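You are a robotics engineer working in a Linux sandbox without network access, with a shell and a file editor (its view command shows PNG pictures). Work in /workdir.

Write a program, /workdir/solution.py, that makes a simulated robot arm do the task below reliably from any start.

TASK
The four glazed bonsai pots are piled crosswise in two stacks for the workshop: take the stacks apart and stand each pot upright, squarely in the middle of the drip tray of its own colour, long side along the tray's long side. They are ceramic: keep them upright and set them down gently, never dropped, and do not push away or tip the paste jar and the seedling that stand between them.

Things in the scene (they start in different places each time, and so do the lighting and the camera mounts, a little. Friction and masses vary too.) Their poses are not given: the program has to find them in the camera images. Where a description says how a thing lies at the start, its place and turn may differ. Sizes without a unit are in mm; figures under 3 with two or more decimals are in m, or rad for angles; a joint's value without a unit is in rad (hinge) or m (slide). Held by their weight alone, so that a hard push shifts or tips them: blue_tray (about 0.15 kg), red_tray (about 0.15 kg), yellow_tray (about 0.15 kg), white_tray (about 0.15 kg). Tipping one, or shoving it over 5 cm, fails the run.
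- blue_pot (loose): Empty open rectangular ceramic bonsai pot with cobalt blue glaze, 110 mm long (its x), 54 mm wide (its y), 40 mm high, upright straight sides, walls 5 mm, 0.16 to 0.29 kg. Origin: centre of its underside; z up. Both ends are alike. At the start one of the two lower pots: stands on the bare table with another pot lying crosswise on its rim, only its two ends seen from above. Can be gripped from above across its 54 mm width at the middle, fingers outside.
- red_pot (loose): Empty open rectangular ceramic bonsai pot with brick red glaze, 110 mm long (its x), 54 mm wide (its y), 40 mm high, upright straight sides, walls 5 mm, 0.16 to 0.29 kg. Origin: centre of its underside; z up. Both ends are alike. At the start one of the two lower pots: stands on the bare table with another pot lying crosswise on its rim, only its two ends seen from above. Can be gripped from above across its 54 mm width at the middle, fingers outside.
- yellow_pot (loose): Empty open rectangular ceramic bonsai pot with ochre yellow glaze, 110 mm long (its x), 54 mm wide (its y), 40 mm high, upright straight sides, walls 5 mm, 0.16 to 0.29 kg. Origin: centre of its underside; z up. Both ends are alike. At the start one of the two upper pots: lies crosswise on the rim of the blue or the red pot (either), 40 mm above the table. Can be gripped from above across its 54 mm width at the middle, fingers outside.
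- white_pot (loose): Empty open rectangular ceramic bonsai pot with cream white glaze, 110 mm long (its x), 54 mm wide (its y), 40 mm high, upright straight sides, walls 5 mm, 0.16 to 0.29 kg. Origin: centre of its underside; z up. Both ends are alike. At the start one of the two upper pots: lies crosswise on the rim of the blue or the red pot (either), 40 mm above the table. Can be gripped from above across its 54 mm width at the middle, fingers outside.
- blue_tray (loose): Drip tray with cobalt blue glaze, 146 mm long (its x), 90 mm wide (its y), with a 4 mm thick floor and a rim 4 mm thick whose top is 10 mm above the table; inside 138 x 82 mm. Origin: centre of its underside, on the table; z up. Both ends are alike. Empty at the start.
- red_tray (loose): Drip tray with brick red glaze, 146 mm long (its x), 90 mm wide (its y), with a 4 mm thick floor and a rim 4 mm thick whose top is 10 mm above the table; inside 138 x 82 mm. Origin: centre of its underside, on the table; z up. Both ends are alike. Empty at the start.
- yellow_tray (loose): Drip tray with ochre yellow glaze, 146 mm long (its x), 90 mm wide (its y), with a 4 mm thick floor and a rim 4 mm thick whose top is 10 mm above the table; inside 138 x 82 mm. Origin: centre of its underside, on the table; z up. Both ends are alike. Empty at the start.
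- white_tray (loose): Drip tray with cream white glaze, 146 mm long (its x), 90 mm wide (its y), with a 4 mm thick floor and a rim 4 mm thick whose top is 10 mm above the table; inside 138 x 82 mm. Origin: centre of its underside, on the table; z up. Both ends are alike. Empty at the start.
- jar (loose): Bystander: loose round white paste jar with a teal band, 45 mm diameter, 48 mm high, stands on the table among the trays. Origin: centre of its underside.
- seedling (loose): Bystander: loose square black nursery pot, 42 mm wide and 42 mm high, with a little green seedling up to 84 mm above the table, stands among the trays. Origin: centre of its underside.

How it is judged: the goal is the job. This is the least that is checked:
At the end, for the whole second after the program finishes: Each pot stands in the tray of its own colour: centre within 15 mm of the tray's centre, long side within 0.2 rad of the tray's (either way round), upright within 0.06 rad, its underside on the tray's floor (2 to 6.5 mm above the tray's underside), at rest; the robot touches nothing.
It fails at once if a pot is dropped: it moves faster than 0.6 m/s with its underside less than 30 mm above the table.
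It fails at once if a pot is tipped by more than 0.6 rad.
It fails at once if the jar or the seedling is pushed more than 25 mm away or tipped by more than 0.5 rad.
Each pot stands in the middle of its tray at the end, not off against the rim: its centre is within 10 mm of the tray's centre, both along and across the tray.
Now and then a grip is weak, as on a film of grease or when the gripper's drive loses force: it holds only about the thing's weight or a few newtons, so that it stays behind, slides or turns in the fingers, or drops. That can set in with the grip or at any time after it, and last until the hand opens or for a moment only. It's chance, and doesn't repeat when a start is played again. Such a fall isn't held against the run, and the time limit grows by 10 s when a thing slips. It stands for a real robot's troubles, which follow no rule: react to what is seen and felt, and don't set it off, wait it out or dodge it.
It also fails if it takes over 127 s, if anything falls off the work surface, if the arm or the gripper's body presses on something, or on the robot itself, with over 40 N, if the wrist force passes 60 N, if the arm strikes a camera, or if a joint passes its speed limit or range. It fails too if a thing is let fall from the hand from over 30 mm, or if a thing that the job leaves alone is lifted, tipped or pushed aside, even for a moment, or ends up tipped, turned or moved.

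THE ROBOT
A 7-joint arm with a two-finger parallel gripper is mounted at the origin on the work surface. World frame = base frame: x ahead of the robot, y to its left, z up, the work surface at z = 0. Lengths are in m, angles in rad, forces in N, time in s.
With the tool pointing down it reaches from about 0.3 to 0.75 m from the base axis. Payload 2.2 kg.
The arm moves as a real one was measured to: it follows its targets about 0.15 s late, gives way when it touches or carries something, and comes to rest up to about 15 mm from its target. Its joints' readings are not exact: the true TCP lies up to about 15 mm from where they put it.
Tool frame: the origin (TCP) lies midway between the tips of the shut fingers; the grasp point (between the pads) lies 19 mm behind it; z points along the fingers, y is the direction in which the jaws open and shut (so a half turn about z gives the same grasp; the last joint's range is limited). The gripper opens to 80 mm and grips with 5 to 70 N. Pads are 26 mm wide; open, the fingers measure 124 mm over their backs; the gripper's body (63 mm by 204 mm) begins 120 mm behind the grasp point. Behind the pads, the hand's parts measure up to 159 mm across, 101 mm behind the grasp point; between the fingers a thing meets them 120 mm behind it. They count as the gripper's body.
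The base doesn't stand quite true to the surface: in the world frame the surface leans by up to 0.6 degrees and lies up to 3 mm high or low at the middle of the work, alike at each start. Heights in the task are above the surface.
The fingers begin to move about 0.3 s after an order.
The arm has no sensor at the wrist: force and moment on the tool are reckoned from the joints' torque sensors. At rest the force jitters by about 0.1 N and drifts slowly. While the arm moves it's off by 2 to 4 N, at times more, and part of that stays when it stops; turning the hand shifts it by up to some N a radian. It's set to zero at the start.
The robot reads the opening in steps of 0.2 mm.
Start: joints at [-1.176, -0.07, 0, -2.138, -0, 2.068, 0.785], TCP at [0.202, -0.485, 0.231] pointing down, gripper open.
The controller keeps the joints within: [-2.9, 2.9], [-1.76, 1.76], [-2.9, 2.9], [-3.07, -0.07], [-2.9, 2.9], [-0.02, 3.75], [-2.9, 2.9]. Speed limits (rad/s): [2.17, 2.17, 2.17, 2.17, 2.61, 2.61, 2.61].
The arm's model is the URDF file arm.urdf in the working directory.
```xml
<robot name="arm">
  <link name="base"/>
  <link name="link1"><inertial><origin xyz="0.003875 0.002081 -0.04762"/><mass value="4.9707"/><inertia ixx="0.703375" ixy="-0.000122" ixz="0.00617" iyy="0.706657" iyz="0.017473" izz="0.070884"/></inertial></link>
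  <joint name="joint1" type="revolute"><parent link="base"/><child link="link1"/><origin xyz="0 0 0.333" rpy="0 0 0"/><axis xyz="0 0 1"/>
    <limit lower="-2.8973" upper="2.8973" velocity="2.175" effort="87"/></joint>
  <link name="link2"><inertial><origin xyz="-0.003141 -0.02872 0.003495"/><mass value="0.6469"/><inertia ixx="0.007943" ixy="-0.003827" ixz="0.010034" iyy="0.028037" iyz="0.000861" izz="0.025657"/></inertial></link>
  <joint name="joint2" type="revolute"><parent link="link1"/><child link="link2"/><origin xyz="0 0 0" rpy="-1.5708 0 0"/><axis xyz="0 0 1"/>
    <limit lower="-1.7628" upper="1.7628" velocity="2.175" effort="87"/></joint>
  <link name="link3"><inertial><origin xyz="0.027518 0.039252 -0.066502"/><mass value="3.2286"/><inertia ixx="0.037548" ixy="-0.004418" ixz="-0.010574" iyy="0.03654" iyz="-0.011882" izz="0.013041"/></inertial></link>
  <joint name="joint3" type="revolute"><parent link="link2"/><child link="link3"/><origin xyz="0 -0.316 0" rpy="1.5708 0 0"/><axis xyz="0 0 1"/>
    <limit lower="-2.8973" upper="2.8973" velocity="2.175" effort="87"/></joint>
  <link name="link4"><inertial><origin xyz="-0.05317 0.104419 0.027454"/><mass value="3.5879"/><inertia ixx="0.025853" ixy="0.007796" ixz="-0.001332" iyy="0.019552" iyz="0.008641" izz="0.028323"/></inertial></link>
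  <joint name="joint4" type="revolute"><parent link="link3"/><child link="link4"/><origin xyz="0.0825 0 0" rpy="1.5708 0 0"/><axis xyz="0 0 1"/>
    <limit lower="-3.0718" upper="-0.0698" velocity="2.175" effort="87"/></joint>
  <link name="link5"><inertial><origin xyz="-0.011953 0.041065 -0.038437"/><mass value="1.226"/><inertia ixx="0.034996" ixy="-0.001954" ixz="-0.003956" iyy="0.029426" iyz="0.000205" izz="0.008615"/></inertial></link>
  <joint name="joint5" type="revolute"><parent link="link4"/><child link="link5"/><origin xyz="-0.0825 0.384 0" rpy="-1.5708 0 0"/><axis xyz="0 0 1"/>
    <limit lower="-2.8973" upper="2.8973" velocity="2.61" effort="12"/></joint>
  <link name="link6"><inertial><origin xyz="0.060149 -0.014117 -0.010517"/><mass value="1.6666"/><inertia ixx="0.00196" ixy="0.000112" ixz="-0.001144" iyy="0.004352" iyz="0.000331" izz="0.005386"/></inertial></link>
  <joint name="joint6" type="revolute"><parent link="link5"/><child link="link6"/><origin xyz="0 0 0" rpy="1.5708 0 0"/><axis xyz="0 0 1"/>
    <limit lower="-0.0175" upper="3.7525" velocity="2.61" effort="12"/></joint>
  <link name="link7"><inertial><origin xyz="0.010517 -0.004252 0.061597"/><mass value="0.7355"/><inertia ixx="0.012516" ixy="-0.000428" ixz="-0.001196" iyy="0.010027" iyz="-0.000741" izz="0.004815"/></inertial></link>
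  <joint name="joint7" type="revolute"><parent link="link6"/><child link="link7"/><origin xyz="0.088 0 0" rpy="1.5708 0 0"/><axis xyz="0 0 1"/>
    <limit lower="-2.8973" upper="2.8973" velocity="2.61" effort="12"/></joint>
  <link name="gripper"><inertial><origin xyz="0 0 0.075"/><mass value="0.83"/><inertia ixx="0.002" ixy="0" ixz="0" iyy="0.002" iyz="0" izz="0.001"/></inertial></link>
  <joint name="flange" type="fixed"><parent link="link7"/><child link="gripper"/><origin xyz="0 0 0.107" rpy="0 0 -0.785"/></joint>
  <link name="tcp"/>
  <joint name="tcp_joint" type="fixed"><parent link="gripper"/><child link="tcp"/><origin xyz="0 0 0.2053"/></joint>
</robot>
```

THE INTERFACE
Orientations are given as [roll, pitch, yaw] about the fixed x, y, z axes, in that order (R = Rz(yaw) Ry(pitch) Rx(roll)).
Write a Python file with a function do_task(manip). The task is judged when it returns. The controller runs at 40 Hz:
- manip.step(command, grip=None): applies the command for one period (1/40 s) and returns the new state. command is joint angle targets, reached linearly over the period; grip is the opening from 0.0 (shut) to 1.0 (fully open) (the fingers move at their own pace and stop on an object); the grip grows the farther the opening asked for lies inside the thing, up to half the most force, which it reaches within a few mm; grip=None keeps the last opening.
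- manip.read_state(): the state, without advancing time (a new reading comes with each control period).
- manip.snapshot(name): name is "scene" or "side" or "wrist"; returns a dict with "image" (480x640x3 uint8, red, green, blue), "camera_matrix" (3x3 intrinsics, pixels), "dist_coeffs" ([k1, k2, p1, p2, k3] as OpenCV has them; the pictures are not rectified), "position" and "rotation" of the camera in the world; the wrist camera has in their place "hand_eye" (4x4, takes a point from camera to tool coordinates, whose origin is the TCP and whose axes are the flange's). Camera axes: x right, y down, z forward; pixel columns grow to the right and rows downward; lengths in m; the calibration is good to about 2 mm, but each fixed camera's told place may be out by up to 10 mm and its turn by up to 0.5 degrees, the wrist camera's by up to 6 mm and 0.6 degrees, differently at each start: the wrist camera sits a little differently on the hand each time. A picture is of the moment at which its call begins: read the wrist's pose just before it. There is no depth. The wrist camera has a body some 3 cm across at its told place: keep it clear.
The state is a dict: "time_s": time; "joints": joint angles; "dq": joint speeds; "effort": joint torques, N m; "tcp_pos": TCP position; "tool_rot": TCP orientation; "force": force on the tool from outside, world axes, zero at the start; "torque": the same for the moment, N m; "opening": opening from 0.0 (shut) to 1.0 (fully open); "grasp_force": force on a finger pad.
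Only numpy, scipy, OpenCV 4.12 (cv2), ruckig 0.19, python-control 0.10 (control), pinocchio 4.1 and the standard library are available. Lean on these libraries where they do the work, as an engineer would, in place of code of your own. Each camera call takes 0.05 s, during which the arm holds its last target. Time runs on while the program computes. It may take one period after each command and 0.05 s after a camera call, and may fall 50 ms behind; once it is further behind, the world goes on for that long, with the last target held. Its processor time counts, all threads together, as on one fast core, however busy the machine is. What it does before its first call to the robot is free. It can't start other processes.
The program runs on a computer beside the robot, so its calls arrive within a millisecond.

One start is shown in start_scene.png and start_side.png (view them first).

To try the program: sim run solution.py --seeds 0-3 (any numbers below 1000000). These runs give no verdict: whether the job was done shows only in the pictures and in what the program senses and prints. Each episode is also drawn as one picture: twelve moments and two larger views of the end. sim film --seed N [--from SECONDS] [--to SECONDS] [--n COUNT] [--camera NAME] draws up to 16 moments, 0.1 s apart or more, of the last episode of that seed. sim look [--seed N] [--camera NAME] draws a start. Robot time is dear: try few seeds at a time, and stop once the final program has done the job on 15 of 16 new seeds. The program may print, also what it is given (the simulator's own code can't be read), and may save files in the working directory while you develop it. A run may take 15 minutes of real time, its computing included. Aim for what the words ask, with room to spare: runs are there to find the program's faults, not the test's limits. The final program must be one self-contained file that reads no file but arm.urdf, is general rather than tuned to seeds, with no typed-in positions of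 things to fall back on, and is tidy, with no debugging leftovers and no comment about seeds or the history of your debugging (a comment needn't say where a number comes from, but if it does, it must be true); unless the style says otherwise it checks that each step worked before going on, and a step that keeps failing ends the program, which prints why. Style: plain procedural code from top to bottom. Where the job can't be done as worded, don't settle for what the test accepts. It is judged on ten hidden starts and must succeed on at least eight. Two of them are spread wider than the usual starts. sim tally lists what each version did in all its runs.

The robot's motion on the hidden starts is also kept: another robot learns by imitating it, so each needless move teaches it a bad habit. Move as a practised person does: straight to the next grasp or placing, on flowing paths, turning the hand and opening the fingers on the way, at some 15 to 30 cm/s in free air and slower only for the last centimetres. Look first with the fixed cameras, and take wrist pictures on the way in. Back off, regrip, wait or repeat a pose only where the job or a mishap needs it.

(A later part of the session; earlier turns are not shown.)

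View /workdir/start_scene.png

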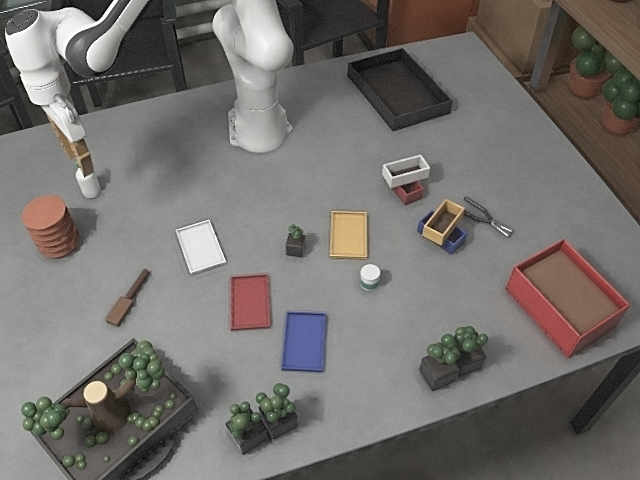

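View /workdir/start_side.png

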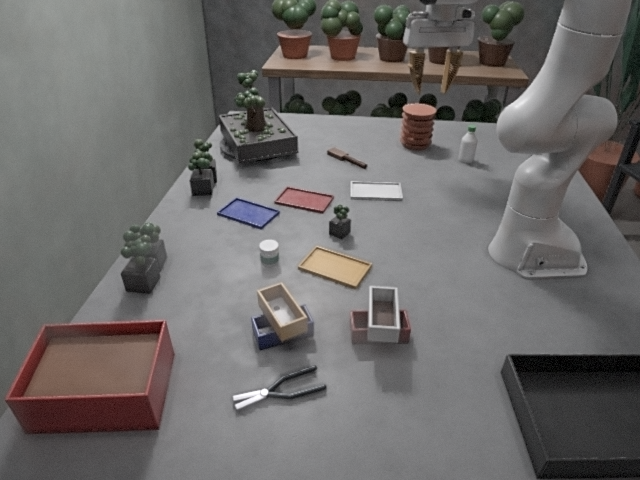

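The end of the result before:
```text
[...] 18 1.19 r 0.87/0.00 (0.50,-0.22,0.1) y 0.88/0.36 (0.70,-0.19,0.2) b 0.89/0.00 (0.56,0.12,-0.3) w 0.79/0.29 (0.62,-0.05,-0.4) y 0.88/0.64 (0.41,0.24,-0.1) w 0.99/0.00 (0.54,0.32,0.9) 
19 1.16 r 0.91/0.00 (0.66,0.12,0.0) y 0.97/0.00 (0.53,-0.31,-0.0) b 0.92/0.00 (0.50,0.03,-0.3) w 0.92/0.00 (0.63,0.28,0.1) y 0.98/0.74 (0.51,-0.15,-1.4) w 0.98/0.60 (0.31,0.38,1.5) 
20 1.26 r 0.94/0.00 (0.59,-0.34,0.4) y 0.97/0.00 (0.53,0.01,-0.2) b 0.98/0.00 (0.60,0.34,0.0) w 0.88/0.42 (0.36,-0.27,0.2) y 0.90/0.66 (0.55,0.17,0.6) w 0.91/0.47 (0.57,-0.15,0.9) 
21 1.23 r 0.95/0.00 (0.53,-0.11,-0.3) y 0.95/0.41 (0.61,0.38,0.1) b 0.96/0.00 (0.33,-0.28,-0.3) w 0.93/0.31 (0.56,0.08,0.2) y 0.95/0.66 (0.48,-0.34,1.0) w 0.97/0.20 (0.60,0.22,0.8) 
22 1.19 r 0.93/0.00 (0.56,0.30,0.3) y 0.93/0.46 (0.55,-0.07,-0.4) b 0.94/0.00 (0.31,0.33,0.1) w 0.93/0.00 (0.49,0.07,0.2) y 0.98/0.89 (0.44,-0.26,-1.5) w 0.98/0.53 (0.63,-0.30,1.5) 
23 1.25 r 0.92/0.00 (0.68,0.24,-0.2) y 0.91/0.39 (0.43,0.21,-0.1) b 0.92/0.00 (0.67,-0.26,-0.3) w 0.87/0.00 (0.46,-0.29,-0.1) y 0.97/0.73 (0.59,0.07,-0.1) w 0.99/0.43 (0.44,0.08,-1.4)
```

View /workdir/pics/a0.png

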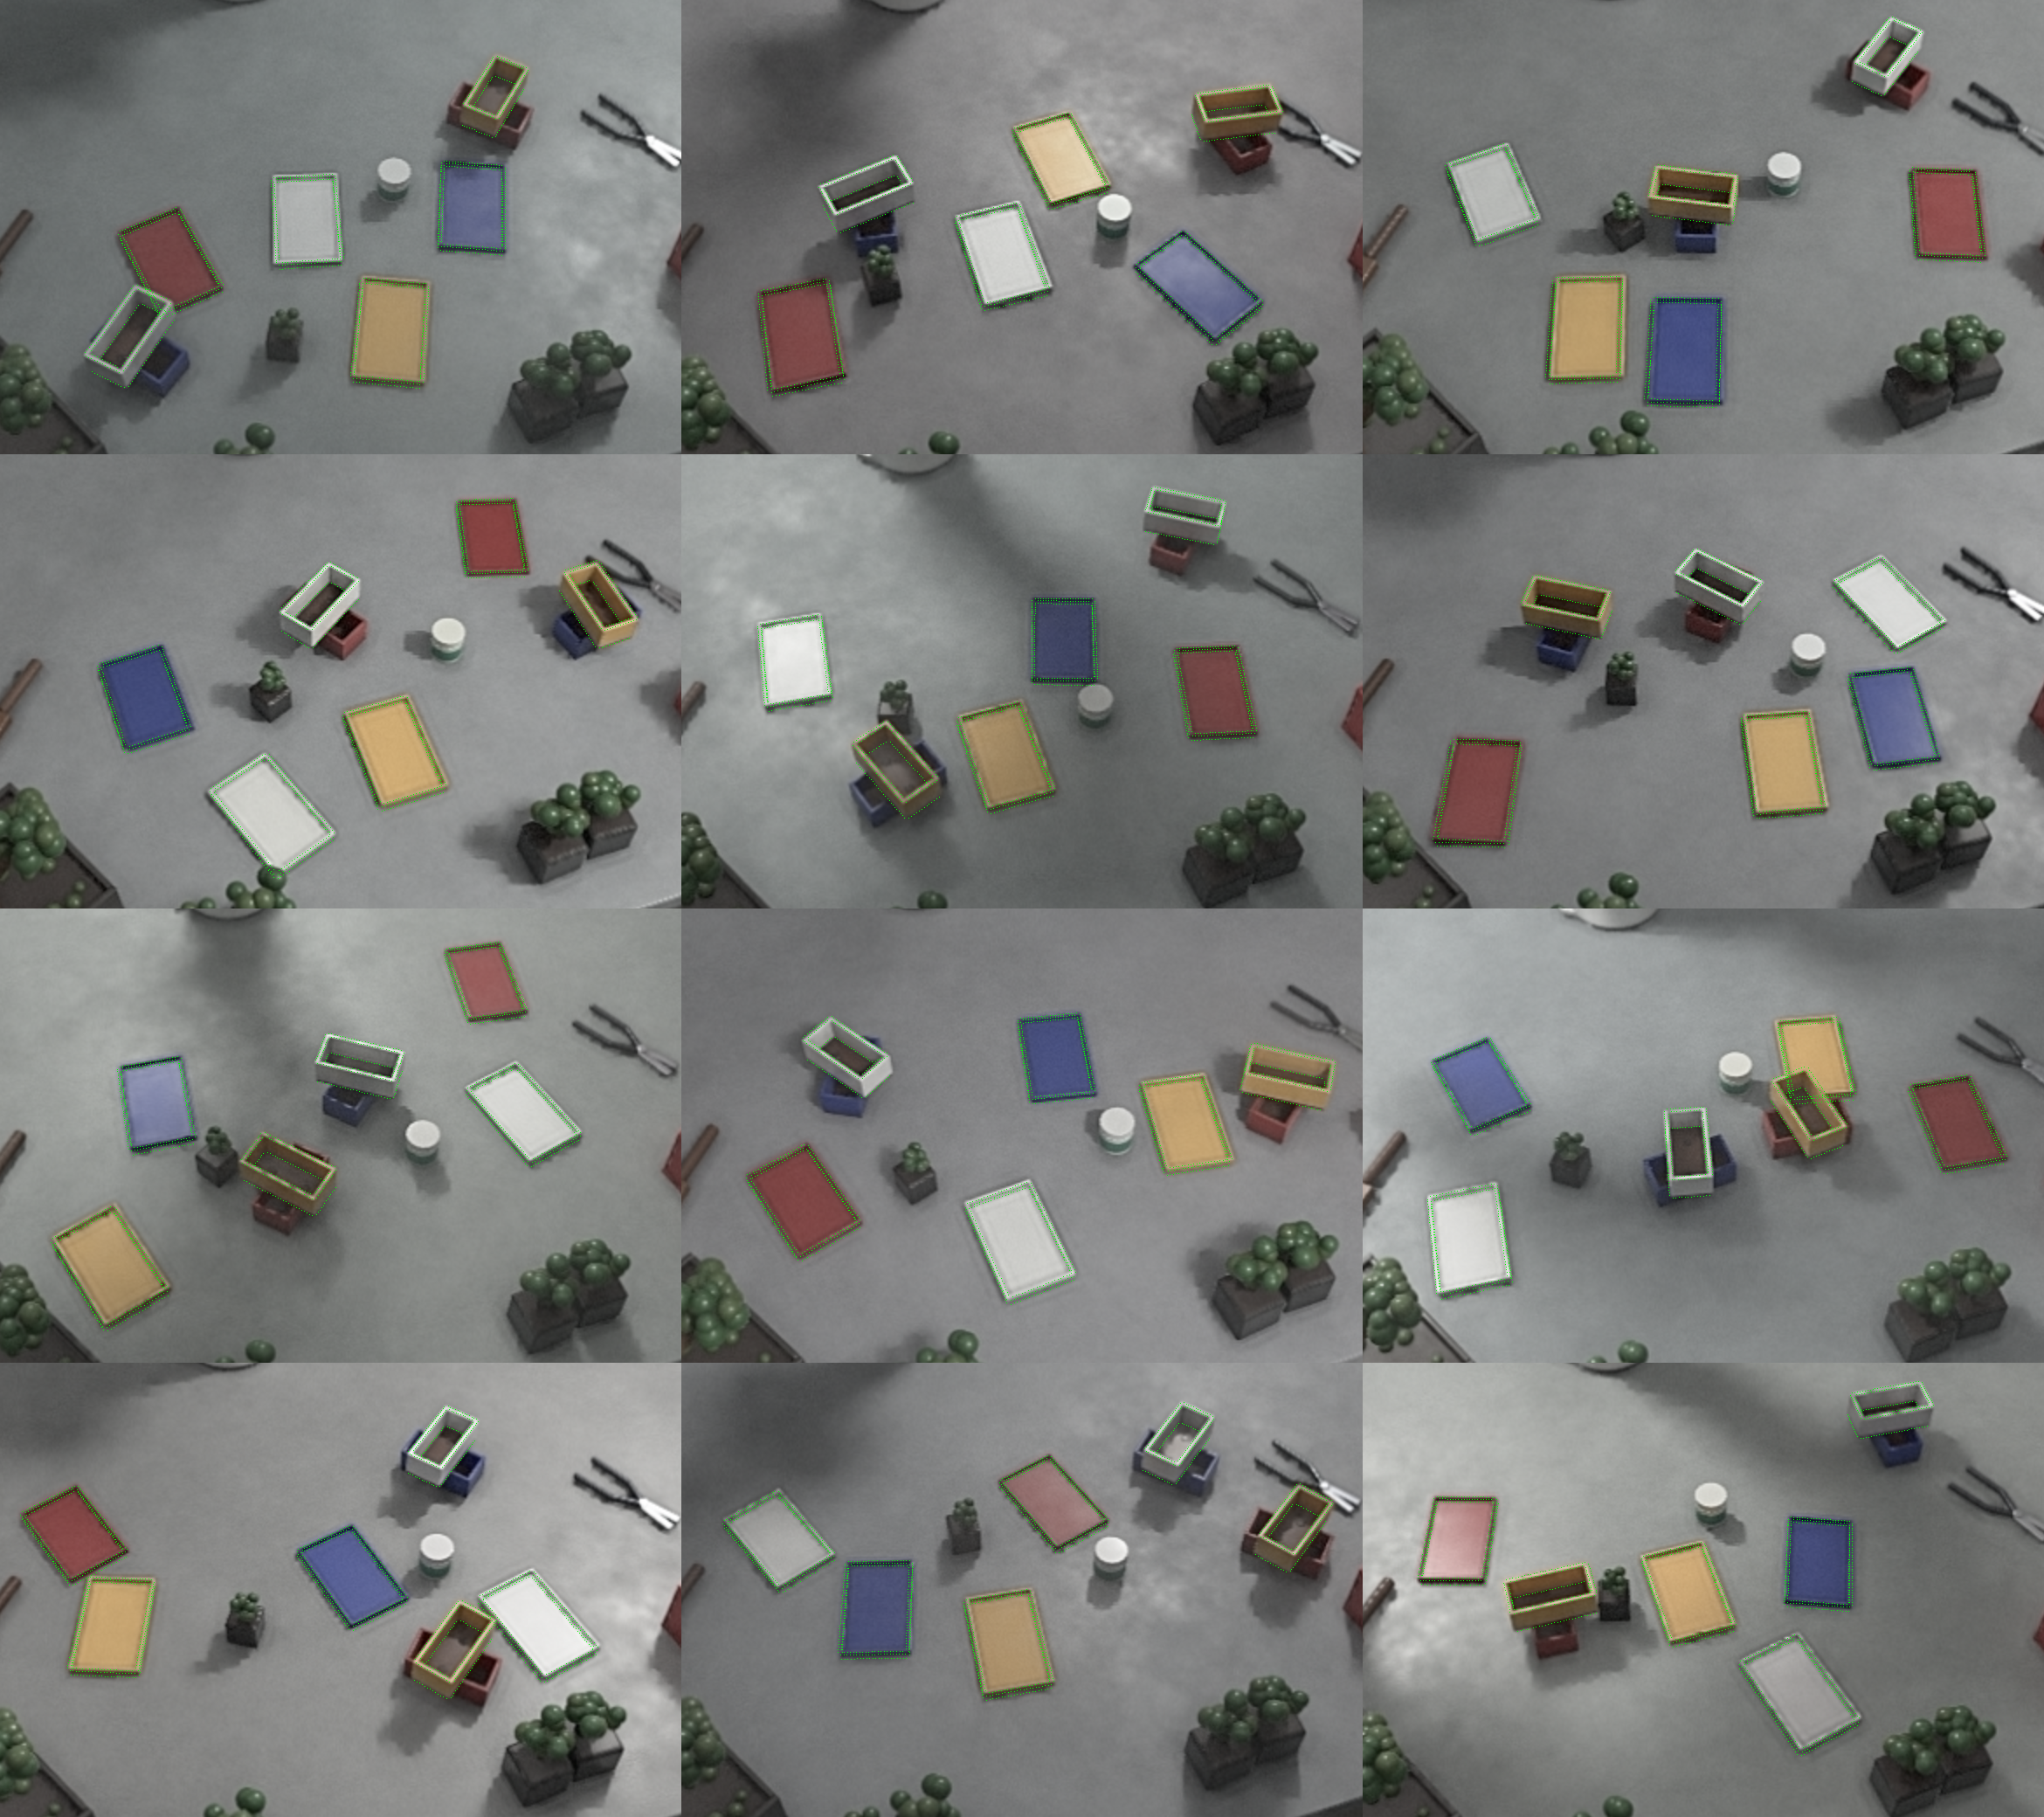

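```bash
cd /workdir; cat vis.py > ident.py; cat >> ident.py <<'E'
import pinocchio as pin, pickle
M=pin.buildModelFromUrdf('arm.urdf'); D=M.createData(); F=M.getFrameId('tcp')
def ik(p,q):
    T=frame(p[:3],p[3])@np.diag([1,-1,-1,1.]); q=q.copy(); fr=[0,1,3,4,5,6]
    for _ in range(4):
        J=pin.computeFrameJacobian(M,D,q,F,pin.LOCAL_WORLD_ALIGNED); pin.framesForwardKinematics(M,D,q); c=D.oMf[F]
        e=np.r_[T[:3,3]-c.translation,pin.log3(T[:3,:3]@c.rotation.T)]
        q[fr]+=np.linalg.solve(J[:,fr],e)
    return q
def do_task(m):
    sh=m.snapshot('scene'); v=make_view('scene',sh,rpy_frame(sh['position'],sh['rotation']))
    tr=find_boxes(v,TRAY,0,('white',),(0.5,0),0.48)['white'][1]
    po=find_boxes(v,POT,0.04,('white',),(0.5,0),0.48)['white'][1]
    s=m.read_state(); print(s['time_s']); S={'q':np.array(s['joints']),'p':np.r_[s['tcp_pos'],s['tool_rot'][2]]}; log=[]; shots=[]
    def snap():
        s=m.read_state(); shots.append((s,m.snapshot('wrist')))
    def go(p,T,grip=None,snaps=()):
        p0=S['p']; p=np.array(p); n=int(T*40)
        for i in range(1,n+1):
            u=i/n; u=u**3*(10-15*u+6*u*u); S['p']=p0+u*(p-p0); S['q']=ik(S['p'],S['q'])
            log.append((S['p'],S['q'],grip,m.step(S['q'],grip)))
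            if i in [int(k*n) for k in snaps]: snap()
    P=lambda T,z:[T[0,3],T[1,3],z,half_turn_wrap(yaw_of(T))]
    go(P(po,.17),2.5,snaps=(.65,.8)); go(S['p'],1,snaps=(1,))
    go(P(po,.11),1,snaps=(.6,)); go(S['p'],.7,snaps=(1,))
    go(P(po,.055),1.2); go(S['p'],.7,snaps=(1,))
    go(S['p'],1.5,grip=0.5,snaps=(1,))
    go(P(po,.14),1,snaps=(.5,)); go(S['p'],.5,snaps=(1,))
    go(P(tr,.14),2,snaps=(.7,)); go(S['p'],.7,snaps=(1,))
    go(P(tr,.06),1,snaps=(.6,)); go(S['p'],.7,snaps=(1,))
    go(P(tr,.005),2.5,snaps=(.5,)); go(S['p'],.7,snaps=(1,))
    go(S['p'],1,grip=.9,snaps=(1,)); go(P(tr,.14),1,snaps=(.5,.7,1))
    pickle.dump((log,shots,tr,po),open('data/ident.pkl','wb'))
E
sim run ident.py --seeds 3
cat > t2.py <<'E'
import pickle,numpy as np,cv2
log,shots,tr,po=pickle.load(open('data/ident.pkl','rb'))
np.set_printoptions(precision=1,suppress=True,linewidth=200)
for p,q,g,s in log[::6]:
    print(f"{s['time_s']:.2f}",p[:3]*1e3,(s['tcp_pos']-p[:3])*1e3,(s['joints']-q)*1e3,s['force'],g,f"{s['opening']*80:.1f} {s['grasp_force']:.1f}")
ims=[x[1]['image'][:,:,::-1] for x in shots]; print(len(ims)); ims+= [ims[0]*0]*(20-len(ims))
cv2.imwrite('pics/a.png',np.vstack([np.hstack(ims[i*4:i*4+4]) for i in range(5)]))
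E
python t2.py; python -c "import matplotlib"
```

View /workdir/pics/a.png

```text
seed 3: ran (22.51 s, 0.51 s of it while the program computed)
  peaks (forces smoothed over 0.04 s; joint_speed as a share of its limit): {'wrist_N': 16.24, 'joint_speed': 0.52}
  printed:
    0.5583
seed 3 drawn, picture: /workdir/pics/film_27_3.png
1 run
0.58 [ 201.7 -483.9  230.6] [-0.  0. -0.] [-0.   1.   0.   1.4  0.  -1.6 -0. ] [-0.5 -0.2  0.3] None 80.0 0.0
0.73 [ 202.4 -482.5  230.4] [-0.8 -1.3 -0. ] [-2.4  3.9  0.   4.8  0.  -2.5 -1.7] [ 0.4 -0.8 -0.7] None 80.0 0.0
0.88 [ 206.1 -475.5  229.5] [-4.4 -7.3 -0. ] [-13.4  17.7   0.1  21.2   0.   -7.  -10.2] [-0.6 -1.8 -1.5] None 80.0 0.0
1.03 [ 214.3 -460.2  227.5] [ -8.5 -17.7  -1. ] [-30.7  46.9   1.6  53.1   0.  -16.1 -28.5] [-0.5 -3.3 -3.3] None 80.0 0.0
1.18 [ 227.6 -435.3  224.3] [-11.8 -28.6  -1.9] [-51.4  79.7   5.2  88.4   0.  -29.3 -45.7] [-2.7 -3.8 -2.5] None 80.0 0.0
1.33 [ 245.8 -401.   219.9] [-15.3 -37.   -0.4] [-75.3 100.6  10.2 113.8   0.  -44.3 -62.8] [-1.3 -2.7 -1.2] None 80.0 0.0
1.48 [ 268.5 -358.5  214.4] [-19.4 -42.5   1.9] [-102.   108.3   15.9  124.9    0.   -59.   -82.1] [ 0.3 -2.5 -3.6] None 80.0 0.0
1.63 [ 294.3 -309.9  208.1] [-22.8 -46.6   3.2] [-128.9  103.4   22.1  119.6    0.   -64.4 -102.5] [-1.1 -1.6 -2.1] None 80.0 0.0
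1.78 [ 322.1 -257.8  201.4] [-25.2 -48.8   3.7] [-151.    84.5   28.1   99.     0.   -63.1 -119.8] [-1.1 -1.8 -3.2] None 80.0 0.0
1.93 [ 350.1 -205.2  194.6] [-26.7 -48.6   3.9] [-162.2   52.7   32.4   68.2   -0.   -60.3 -128.9] [-1.3 -2.3 -2.5] None 80.0 0.0
2.08 [ 376.7 -155.1  188.2] [-26.9 -45.8   4. ] [-158.1   15.8   33.8   34.1    0.   -56.1 -125.8] [-1.1 -1.2 -2.5] None 80.0 0.0
2.28 [ 400.6 -110.3  182.4] [-19.1 -24.8   3.9] [-99.  -19.2  33.9  -0.7   0.  -42.3 -76. ] [-1.2 -0.2 -1.2] None 80.0 0.0
2.43 [420.4 -73.1 177.6] [-24.8 -31.    6.4] [-112.6  -53.3   33.8  -28.1    0.   -39.4  -84.1] [-0.1 -2.5 -2.1] None 80.0 0.0
2.58 [435.4 -45.  174. ] [-24.  -26.6   5.1] [-97.3 -65.2  33.8 -46.5   0.  -25.3 -70.2] [-0.5 -0.3 -3.3] None 80.0 0.0
2.78 [445.2 -26.5 171.6] [-15.6 -10.3   2. ] [-53.4 -42.2  32.  -34.5  -0.  -15.2 -33.9] [ 0.2 -1.8 -1.3] None 80.0 0.0
2.93 [450.3 -17.  170.4] [-12.9  -9.4   0.9] [-44.9 -31.   25.5 -26.4  -0.  -14.6 -29.8] [-0.6 -1.8 -2.8] None 80.0 0.0
3.08 [451.8 -14.1 170. ] [-9.2 -2.9  0.1] [-27.8 -18.   23.2 -15.2  -0.  -14.5 -17.3] [-0.6 -0.5 -2.9] None 80.0 0.0
3.23 [451.9 -14.  170. ] [-7.2 -0.1 -0.5] [-19.1 -10.3  20.6  -8.9  -0.  -14.5 -11.5] [-0.3 -2.7 -1.8] None 80.0 0.0
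3.38 [451.9 -14.  170. ] [-7.  -1.1 -0.5] [-18.7  -9.4  17.6  -8.    0.  -14.5 -11.5] [-1.6 -2.3 -2.6] None 80.0 0.0
3.53 [451.9 -14.  170. ] [-7.  -1.3 -0.5] [-18.7  -9.4  17.1  -8.    0.  -14.6 -11.5] [-1.4 -2.7 -2.2] None 80.0 0.0
3.68 [451.9 -14.  170. ] [-7.  -1.2 -0.5] [-18.5  -9.4  17.1  -8.   -0.  -14.6 -11.5] [-1.6 -2.6 -2.4] None 80.0 0.0
3.83 [451.9 -14.  170. ] [-7.  -1.2 -0.5] [-18.5  -9.4  17.1  -8.    0.  -14.6 -11.5] [-1.9 -2.4 -2.6] None 80.0 0.0
3.98 [451.9 -14.  170. ] [-7.  -1.2 -0.5] [-18.5  -9.4  17.1  -8.    0.  -14.6 -11.5] [-2.1 -2.4 -2.6] None 80.0 0.0
4.13 [451.9 -14.  170. ] [-7.  -1.2 -0.5] [-18.5  -9.4  17.1  -8.    0.  -14.6 -11.5] [-2.  -2.4 -2.5] None 80.0 0.0
4.33 [451.9 -14.  169. ] [-7.  -1.2  0.4] [-18.5 -10.9  17.1  -6.7   0.  -17.2 -11.5] [-2.3 -2.3 -2.5] None 80.0 0.0
4.48 [451.9 -14.  162.1] [-7.1 -1.2  7. ] [-18.5 -20.9  17.1   1.9  -0.  -36.6 -11.5] [-2.  -2.1 -1.2] None 80.0 0.0
4.63 [451.9 -14.  148.3] [-6.7 -1.2 16.1] [-18.5 -33.2  17.1  16.    0.  -65.7 -11.5] [-0.7  1.1 -0.1] None 80.0 0.0
4.78 [451.9 -14.  131.7] [-7.1 -1.1 18.6] [-18.5 -38.   17.1  19.3  -0.  -77.7 -11.5] [-1.2 -1.2 -0.4] None 80.0 0.0
4.98 [451.9 -14.  117.9] [-7.3 -1.  10.2] [-18.5 -22.5  17.1  12.6   0.  -59.7 -11.5] [-2.8 -0.6 -4.1] None 80.0 0.0
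5.13 [451.9 -14.  111. ] [-6.3 -0.9  7.2] [-18.5 -15.5  17.1  11.    0.  -49.8 -11.5] [ 0.6 -1.  -2. ] None 80.0 0.0
5.28 [451.9 -14.  110. ] [-6.2 -0.9  1.1] [-18.5  -3.3  17.1   6.    0.  -32.2 -11.5] [-0.3  0.7 -3. ] None 80.0 0.0
5.43 [451.9 -14.  110. ] [-5.5 -0.9 -0.1] [-18.5   0.2  17.1   5.7   0.  -27.1 -11.5] [-0.2 -0.5 -1.5] None 80.0 0.0
5.58 [451.9 -14.  110. ] [-5.2 -0.9 -0.1] [-18.5   0.2  17.1   5.6   0.  -26.3 -11.5] [ 0.3 -0.4 -1.8] None 80.0 0.0
5.73 [451.9 -14.  110. ] [-5.2 -0.9 -0.1] [-18.5   0.2  17.1   5.6   0.  -26.2 -11.5] [ 0.3 -0.6 -1.5] None 80.0 0.0
5.88 [451.9 -14.  110. ] [-5.2 -0.9 -0.1] [-18.5   0.2  17.1   5.6   0.  -26.2 -11.5] [ 0.6 -0.4 -1.9] None 80.0 0.0
6.08 [451.9 -14.  109.9] [-5.2 -0.9  0.1] [-18.5  -0.1  17.1   5.8   0.  -26.5 -11.5] [ 0.3 -0.5 -2. ] None 80.0 0.0
6.23 [451.9 -14.  107.3] [-5.2 -0.9  2.6] [-18.5  -5.4  17.1   7.7   0.  -33.8 -11.5] [ 0.4 -0.6 -1.6] None 80.0 0.0
6.38 [451.9 -14.  100.1] [-5.4 -0.9  8.9] [-18.5 -19.7  17.1  10.9   0.  -50.6 -11.5] [ 1.1  0.1 -1.3] None 80.0 0.0
6.53 [451.9 -14.   88.9] [-6.4 -0.8 13.8] [-18.5 -34.   17.1  10.2   0.  -64.1 -11.5] [-1.   0.6  1.6] None 80.0 0.0
6.68 [451.9 -14.   76.1] [-7.1 -0.7 14.9] [-18.5 -39.5  17.1   7.7   0.  -68.2 -11.5] [-2.  -1.2 -0.1] None 80.0 0.0
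6.83 [451.9 -14.   64.9] [-7.3 -0.6 12.6] [-18.5 -35.2  17.1   5.7   0.  -63.  -11.5] [-3.1 -1.3 -1.6] None 80.0 0.0
6.98 [451.9 -14.   57.7] [-6.8 -0.5  7.9] [-18.5 -23.5  17.1   4.7   0.  -50.9 -11.5] [-0.1 -1.7 -0.7] None 80.0 0.0
7.13 [451.9 -14.   55.1] [-6.1 -0.4  2.9] [-18.5  -9.5  17.1   4.9   0.  -37.  -11.5] [-0.4 -2.6 -2.7] None 80.0 0.0
7.28 [451.9 -14.   55. ] [-5.5 -0.4  0.4] [-18.5  -2.4  17.    4.9   0.  -29.  -11.5] [ 0.3 -2.1 -1.4] None 80.0 0.0
7.43 [451.9 -14.   55. ] [-5.2 -0.4  0.4] [-18.5  -2.3  17.    4.9   0.  -27.8 -11.5] [-0.5 -1.6 -1.9] None 80.0 0.0
7.58 [451.9 -14.   55. ] [-5.1 -0.4  0.4] [-18.5  -2.3  17.1   4.9   0.  -27.6 -11.5] [-0.5 -1.9 -1.8] None 80.0 0.0
7.73 [451.9 -14.   55. ] [-5.1 -0.4  0.4] [-18.5  -2.3  17.1   4.9   0.  -27.6 -11.5] [-0.4 -1.9 -1.7] None 80.0 0.0
7.88 [451.9 -14.   55. ] [-5.1 -0.4  0.4] [-18.5  -2.3  17.1   4.9   0.  -27.6 -11.5] [-0.6 -1.9 -1.6] None 80.0 0.0
8.08 [451.9 -14.   55. ] [-5.1 -0.4  0.5] [-18.5  -2.3  17.1   4.9   0.  -27.6 -11.5] [-0.5 -2.  -1.9] 0.5 80.0 0.0
8.23 [451.9 -14.   55. ] [-5.1 -0.4  0.4] [-18.5  -2.3  17.1   4.9   0.  -27.6 -11.5] [-0.4 -1.8 -1.9] 0.5 80.0 0.0
8.38 [451.9 -14.   55. ] [-5.1 -0.4  0.4] [-18.5  -2.3  17.    4.9   0.  -27.6 -11.5] [-0.6 -1.9 -1.8] 0.5 71.5 0.0
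8.53 [451.9 -14.   55. ] [-4.8 -0.3  0.5] [-18.3  -2.3  17.1   4.9   0.  -26.5 -11.5] [-0.5 -1.4 -2.8] 0.5 57.0 0.1
8.68 [451.9 -14.   55. ] [-4.8 -0.3  0.5] [-18.3  -2.3  17.    4.8   0.  -26.3 -11.5] [-0.6 -0.8 -2.5] 0.5 51.9 34.9
8.83 [451.9 -14.   55. ] [-4.8 -0.4  0.5] [-18.3  -2.3  17.    4.8   0.  -26.3 -11.5] [-0.7 -1.  -2.1] 0.5 51.9 34.9
8.98 [451.9 -14.   55. ] [-4.8 -0.3  0.5] [-18.3  -2.3  17.    4.8   0.  -26.3 -11.5] [-0.5 -0.9 -2.4] 0.5 51.9 34.9
9.13 [451.9 -14.   55. ] [-4.8 -0.3  0.5] [-18.3  -2.3  17.    4.8   0.  -26.3 -11.5] [-0.4 -0.9 -2.6] 0.5 51.9 34.9
9.28 [451.9 -14.   55. ] [-4.8 -0.3  0.5] [-18.3  -2.3  17.    4.8   0.  -26.3 -11.5] [-0.5 -0.9 -2.5] 0.5 51.9 34.9
9.43 [451.9 -14.   55. ] [-4.8 -0.3  0.5] [-18.3  -2.3  17.    4.8   0.  -26.3 -11.5] [-0.6 -0.6 -2.4] 0.5 51.9 34.9
9.63 [451.9 -14.   56.4] [-4.8 -0.3 -0.8] [-18.3   1.2  17.    4.4   0.  -22.4 -11.5] [-0.7 -0.7 -2.4] None 51.9 34.9
9.78 [451.9 -14.   66.2] [ -4.7  -0.3 -10.6] [-18.3  25.4  17.    0.9   0.    5.4 -11.5] [-1.  -0.7 -3.2] None 51.9 34.9
9.93 [451.9 -14.   85.7] [ -1.6  -0.5 -27.4] [-18.3  68.3  17.   -4.9   0.   61.  -11.5] [-2.3 -0.9 -3.3] None 51.9 34.9
10.13 [451.9 -14.  109.3] [  7.1  -0.9 -27.8] [-18.3  74.4  17.   -4.1   0.   86.7 -11.5] [-0.4 -2.  -3. ] None 51.9 34.9
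10.28 [451.9 -14.  128.8] [  6.6  -1.1 -26.6] [-18.2  64.3  17.  -12.9   0.   88.6 -11.5] [-0.8 -2.  -4.4] None 51.9 34.9
10.43 [451.9 -14.  138.6] [  5.9  -1.1 -16.4] [-18.   38.7  17.  -10.5   0.   61.8 -11.5] [-3.   0.  -4.2] None 51.9 34.9
10.58 [451.9 -14.  140. ] [ 4.4 -1.2 -6.2] [-18.   14.7  17.   -6.1   0.   33.7 -11.5] [-0.2  0.9 -4.2] None 51.9 34.9
10.73 [451.9 -14.  140. ] [ 2.9 -1.2 -5.1] [-18.   10.8  17.   -6.1   0.   26.5 -11.5] [ 0.7 -1.2 -5.6] None 51.9 34.9
10.88 [451.9 -14.  140. ] [ 2.7 -1.1 -5.2] [-18.   10.8  17.   -6.1   0.   25.6 -11.5] [ 0.3 -1.1 -4.9] None 51.9 34.9
11.03 [451.9 -14.  140. ] [ 2.6 -1.1 -5.2] [-18.   10.8  17.   -6.1   0.   25.6 -11.5] [ 0.2 -0.9 -4.9] None 51.9 34.9
11.23 [452.4 -14.3 140. ] [ 2.1 -0.8 -5.2] [-17.3   9.1  17.   -7.9   0.   25.7  -8. ] [ 0.3 -1.3 -5. ] None 51.9 34.9
11.38 [457.2 -17.  140. ] [-2.7  1.8 -5.2] [-11.9  -5.   16.9 -23.4   0.   27.1  21.6] [ 0.2 -0.8 -5. ] None 51.9 34.9
11.53 [469.2 -23.6 140. ] [-12.7   7.5  -3.7] [  1.3 -39.9  14.7 -58.9   0.   31.3  87.9] [-2.1 -0.2 -5. ] None 51.9 34.9
11.68 [489.4 -34.8 140. ] [-23.   14.1   0.1] [  21.5  -83.5    5.5 -102.1    0.    41.   154.2] [-2.7 -0.3 -5.5] None 51.9 34.9
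11.83 [517.  -50.1 140. ] [-31.   18.6   2.2] [  34.4 -116.2   -2.5 -143.2    0.    58.9  209.9] [-2.9  0.4 -4.4] None 51.9 34.9
11.98 [550.1 -68.4 140. ] [-36.6  20.5   2.5] [  36.7 -135.9   -5.9 -177.9    0.    79.8  249.2] [-2.5 -0.6 -5. ] None 51.9 34.9
12.13 [585.7 -88.1 140. ] [-39.3  21.2   2.5] [  34.9 -146.5   -7.1 -204.6    0.    98.8  269.6] [-2.2  0.6 -5.3] None 51.9 34.9
12.28 [ 620.8 -107.6  140. ] [-38.9  20.6   2.1] [  30.9 -150.    -7.4 -222.3    0.   114.4  269.1] [-1.5  0.8 -3.8] None 51.9 34.9
12.43 [ 652.3 -125.   140. ] [-35.5  18.3   1.4] [  25.8 -146.    -7.4 -228.2    0.   123.9  247.6] [-2.8  1.5 -4.2] None 51.5 35.2
12.63 [ 677.6 -139.   140. ] [-21.   10.   -0.4] [  16.  -103.3   -7.4 -173.8    0.   108.3  162.1] [-0.4 -2.  -4. ] None 51.4 35.0
12.78 [ 695.1 -148.7  140. ] [-20.4  10.5  -2.5] [  16.2  -99.9   -7.4 -175.6    0.   106.1  146. ] [-4.6  1.  -2.9] None 51.4 35.0
12.93 [ 704.5 -153.9  140. ] [-13.2   7.2  -1.3] [  13.3  -78.5   -7.4 -138.9    0.    89.1  100.5] [-1.5 -0.2 -4.5] None 51.4 35.0
13.08 [ 707.5 -155.5  140. ] [-5.5  2.7 -2.1] [  9.2 -45.7  -7.4 -86.9   0.   65.6  54.3] [-3.  -0.  -4.6] None 51.4 35.0
13.23 [ 707.6 -155.6  140. ] [-1.1  1.  -3.5] [  8.2 -22.7  -7.4 -51.4   0.   48.4  28.5] [-2.  -1.5 -3.9] None 51.4 35.0
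13.38 [ 707.6 -155.6  140. ] [-0.2  0.8 -3.1] [  8.2 -17.   -7.4 -40.4   0.   40.4  21.2] [-1.6 -1.  -5.3] None 51.4 35.0
13.53 [ 707.6 -155.6  140. ] [-0.3  0.8 -2.4] [  8.2 -16.9  -7.4 -38.2   0.   37.3  19.3] [-2.   0.  -4.7] None 51.4 35.0
13.68 [ 707.6 -155.6  140. ] [-0.4  0.9 -2.4] [  8.2 -16.9  -7.4 -38.1   0.   36.7  18.8] [-1.6 -0.  -4.6] None 51.4 35.0
13.83 [ 707.6 -155.6  140. ] [-0.4  0.9 -2.4] [  8.2 -16.9  -7.4 -38.    0.   36.6  18.7] [-1.7  0.2 -4.5] None 51.4 35.0
14.03 [ 707.6 -155.6  138.7] [-0.4  0.9 -1.1] [  8.2 -18.   -7.4 -36.5   0.   34.   18.7] [-2.2  0.1 -4.6] None 51.4 35.0
14.18 [ 707.6 -155.6  129.5] [-0.7  0.9  7.1] [  8.2 -24.9  -7.4 -26.2   0.   15.3  18.7] [-2.1  0.6 -2.9] None 51.4 35.0
14.33 [ 707.6 -155.6  111.1] [-2.9  1.4 17.6] [  8.2 -32.2  -7.4  -8.3   0.  -20.8  18.6] [-0.1 -0.9 -1.8] None 51.4 35.0
14.48 [ 707.6 -155.6   88.9] [-7.   2.2 21. ] [  8.2 -31.9  -7.4   5.8   0.  -55.3  18.6] [-3.2  1.1 -3.4] None 51.4 35.0
14.68 [ 707.6 -155.6   70.5] [-7.2  2.2  9.5] [  8.2 -14.8  -7.4   5.7   0.  -44.4  18.6] [-2.1  0.2 -4.7] None 51.4 35.0
14.83 [ 707.6 -155.6   61.3] [-6.4  2.   6.1] [  8.2  -9.6  -7.4   4.9   0.  -36.5  18.6] [-1.9 -2.5 -2.9] None 51.4 35.0
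14.98 [ 707.6 -155.6   60. ] [-6.2  2.  -1.2] [  8.2  -0.2  -7.4   1.3   0.  -22.8  18.6] [-3.3 -1.1 -3.7] None 51.4 35.0
15.13 [ 707.6 -155.6   60. ] [-5.5  1.8 -2.5] [  8.2   2.   -7.4   1.2   0.  -18.4  18.6] [-3.1 -2.4 -3.5] None 51.4 35.0
15.28 [ 707.6 -155.6   60. ] [-5.2  1.7 -2.4] [  8.2   2.   -7.4   1.2   0.  -17.4  18.6] [-2.7 -2.3 -2.9] None 51.4 35.0
15.43 [ 707.6 -155.6   60. ] [-5.2  1.7 -2.4] [  8.2   2.   -7.4   1.2   0.  -17.2  18.6] [-2.7 -2.3 -3.1] None 51.4 35.0
15.58 [ 707.6 -155.6   60. ] [-5.1  1.7 -2.4] [  8.2   2.   -7.4   1.2   0.  -17.2  18.6] [-2.6 -2.  -3.1] None 51.4 35.0
15.78 [ 707.6 -155.6   60. ] [-5.2  1.7 -2.4] [  8.2   2.   -7.4   1.2   0.  -17.3  18.7] [-1.9 -2.1 -2.8] None 51.4 35.0
15.93 [ 707.6 -155.6   59.7] [-5.2  1.7 -2. ] [  8.2   1.6  -7.4   1.3   0.  -17.8  18.7] [-2.2 -2.3 -2.4] None 51.4 35.0
16.08 [ 707.6 -155.6   58.5] [-5.2  1.7 -0.9] [  8.2   0.   -7.4   1.7   0.  -19.7  18.6] [-2.  -2.3 -3. ] None 51.4 35.0
16.23 [ 707.6 -155.6   56.4] [-5.2  1.7  1.2] [  8.2  -2.9  -7.4   2.4   0.  -23.5  18.6] [-1.9 -2.5 -2.4] None 51.4 35.0
16.38 [ 707.6 -155.6   53.1] [-5.7  1.8  3.3] [  8.2  -6.9  -7.4   1.6   0.  -27.6  18.7] [-1.9 -2.6 -2.7] None 51.4 35.0
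16.53 [ 707.6 -155.6   48.7] [-6.1  1.9  4.2] [  8.2  -9.   -7.4   0.4   0.  -29.3  18.6] [-2.7 -1.2 -3.4] None 51.4 35.0
16.68 [ 707.6 -155.6   43.5] [-6.3  1.9  4.6] [  8.2  -9.9  -7.4   0.    0.  -30.   18.7] [-3.4 -0.7 -3.8] None 51.4 35.0
16.83 [ 707.6 -155.6   37.6] [-6.3  1.9  5.1] [  8.2 -10.8  -7.4  -0.2   0.  -30.8  18.6] [-2.7 -1.  -4.2] None 51.4 35.0
17.03 [ 707.6 -155.6   31.5] [-6.4  1.9  3.3] [  8.2  -8.5  -7.4  -1.    0.  -27.9  18.6] [-1.4  0.  -2.4] None 51.4 35.0
17.18 [ 707.6 -155.6   25.4] [-6.3  1.9  4.5] [  8.2 -10.2  -7.4  -0.8   0.  -29.7  18.7] [-0.4  0.4 -2.3] None 51.4 35.0
17.33 [ 707.6 -155.6   19.7] [-6.3  1.9  5.4] [  8.2 -12.   -7.4  -1.3   0.  -30.9  18.6] [-4.8  1.  11.1] None 51.4 35.0
17.48 [ 707.6 -155.6   14.7] [-6.   1.8 10.3] [  8.2 -19.5  -7.4  -1.6   0.  -37.   18.6] [-4.5  0.8  5.6] None 51.4 35.0
17.63 [ 707.6 -155.6   10.7] [-6.1  1.8 14.1] [  8.2 -26.   -7.4  -2.4   0.  -42.7  18.6] [-4.6  1.3  9.3] None 51.4 35.0
17.78 [ 707.6 -155.6    7.8] [-6.1  1.9 16.8] [  8.2 -30.7  -7.4  -3.2   0.  -46.6  18.6] [-5.1  2.2 11.9] None 51.4 35.0
17.93 [ 707.6 -155.6    6. ] [-6.2  1.9 18.4] [  8.2 -33.6  -7.4  -3.8   0.  -48.8  18.7] [-5.   2.8 14.2] None 51.4 35.0
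18.08 [ 707.6 -155.6    5.2] [-6.2  1.9 19.2] [  8.2 -35.   -7.4  -4.1   0.  -49.9  18.6] [-5.2  2.8 15.4] None 51.4 35.0
18.23 [ 707.6 -155.6    5. ] [-6.2  1.9 19.3] [  8.2 -35.2  -7.4  -4.2   0.  -50.   18.7] [-5.2  2.7 15.8] None 51.4 35.0
18.38 [ 707.6 -155.6    5. ] [-6.2  1.9 19.3] [  8.2 -35.3  -7.4  -4.2   0.  -50.   18.6] [-4.8  2.4 15.9] None 51.4 35.0
18.53 [ 707.6 -155.6    5. ] [-6.2  1.9 19.3] [  8.2 -35.3  -7.4  -4.2   0.  -50.   18.6] [-4.9  2.6 15.8] None 51.4 35.0
18.68 [ 707.6 -155.6    5. ] [-6.2  1.9 19.3] [  8.2 -35.3  -7.4  -4.2   0.  -50.   18.6] [-4.9  2.6 15.8] None 51.4 35.0
18.83 [ 707.6 -155.6    5. ] [-6.2  1.9 19.3] [  8.2 -35.3  -7.4  -4.2   0.  -50.   18.7] [-4.7  2.6 15.7] None 51.4 35.0
19.03 [ 707.6 -155.6    5. ] [-6.2  1.9 19.3] [  8.2 -35.3  -7.4  -4.2   0.  -50.   18.6] [-5.   2.4 16.1] 0.9 51.4 35.0
19.18 [ 707.6 -155.6    5. ] [-6.2  1.9 19.3] [  8.2 -35.2  -7.4  -4.2   0.  -50.   18.7] [-5.1  2.5 15.9] 0.9 51.4 35.0
19.33 [ 707.6 -155.6    5. ] [-6.2  1.9 19.3] [  8.2 -35.2  -7.4  -4.3   0.  -49.8  18.6] [-4.2  2.4 15. ] 0.9 52.3 17.1
19.48 [ 707.6 -155.6    5. ] [-7.6  2.1  6.9] [  8.1 -18.6  -7.3  -9.1   0.  -30.1  18.6] [-2.3 -2.9 -2.4] 0.9 64.5 1.6
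19.63 [ 707.6 -155.6    5. ] [-6.   2.4  2. ] [  8.1  -9.3  -6.5  -7.1   0.  -19.2  18.6] [-2.9 -1.   2.9] 0.9 71.7 2.3
19.78 [ 707.6 -155.6    5. ] [-5.1  2.1  2.8] [  8.   -9.3  -6.5  -5.1   0.  -19.2  18.6] [-1.9 -0.4  1.8] 0.9 71.9 1.4
19.93 [ 707.6 -155.6    5. ] [-5.1  2.2  2.9] [  8.   -9.3  -6.5  -5.1   0.  -19.2  18.6] [-1.7  0.9  2.3] 0.9 71.9 1.4
20.13 [ 707.6 -155.6    5.5] [-5.1  2.2  2.3] [  8.   -8.5  -6.5  -5.    0.  -18.5  18.6] [-1.9  0.7  2.2] None 71.9 1.4
20.28 [ 707.6 -155.6   15.7] [-5.   2.1 -7.7] [ 8.   8.  -6.5 -3.9  0.  -2.9 18.6] [-2.3  0.6  1.6] None 71.9 1.4
20.43 [ 707.6 -155.6   42.2] [ -1.2   1.3 -29.9] [ 8.  46.7 -6.5  1.   0.  39.6 18.6] [-2.3 -0.1 -5. ] None 72.1 0.0
20.63 [ 707.6 -155.6   78.8] [ 10.2  -1.1 -31.3] [ 8.  54.6 -6.5  3.5  0.  74.9 18.6] [-1.8 -0.2 -5.2] None 72.1 0.0
20.78 [ 707.6 -155.6  113.3] [  9.5  -0.8 -30.9] [  8.   42.6  -6.5 -16.4   0.   85.2  18.6] [-2.  -1.5 -4.4] None 72.1 0.0
20.98 [ 707.6 -155.6  134.5] [  7.1  -0.3 -15.2] [  8.   14.2  -6.5 -22.2   0.   61.1  18.6] [-1.9 -1.6 -3.6] None 72.1 0.0
21.13 [ 707.6 -155.6  140. ] [ 5.7  0.1 -6.8] [  8.    3.4  -6.5 -17.2   0.   42.2  18.6] [-2.6 -1.  -2.1] None 72.1 0.0
19
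```

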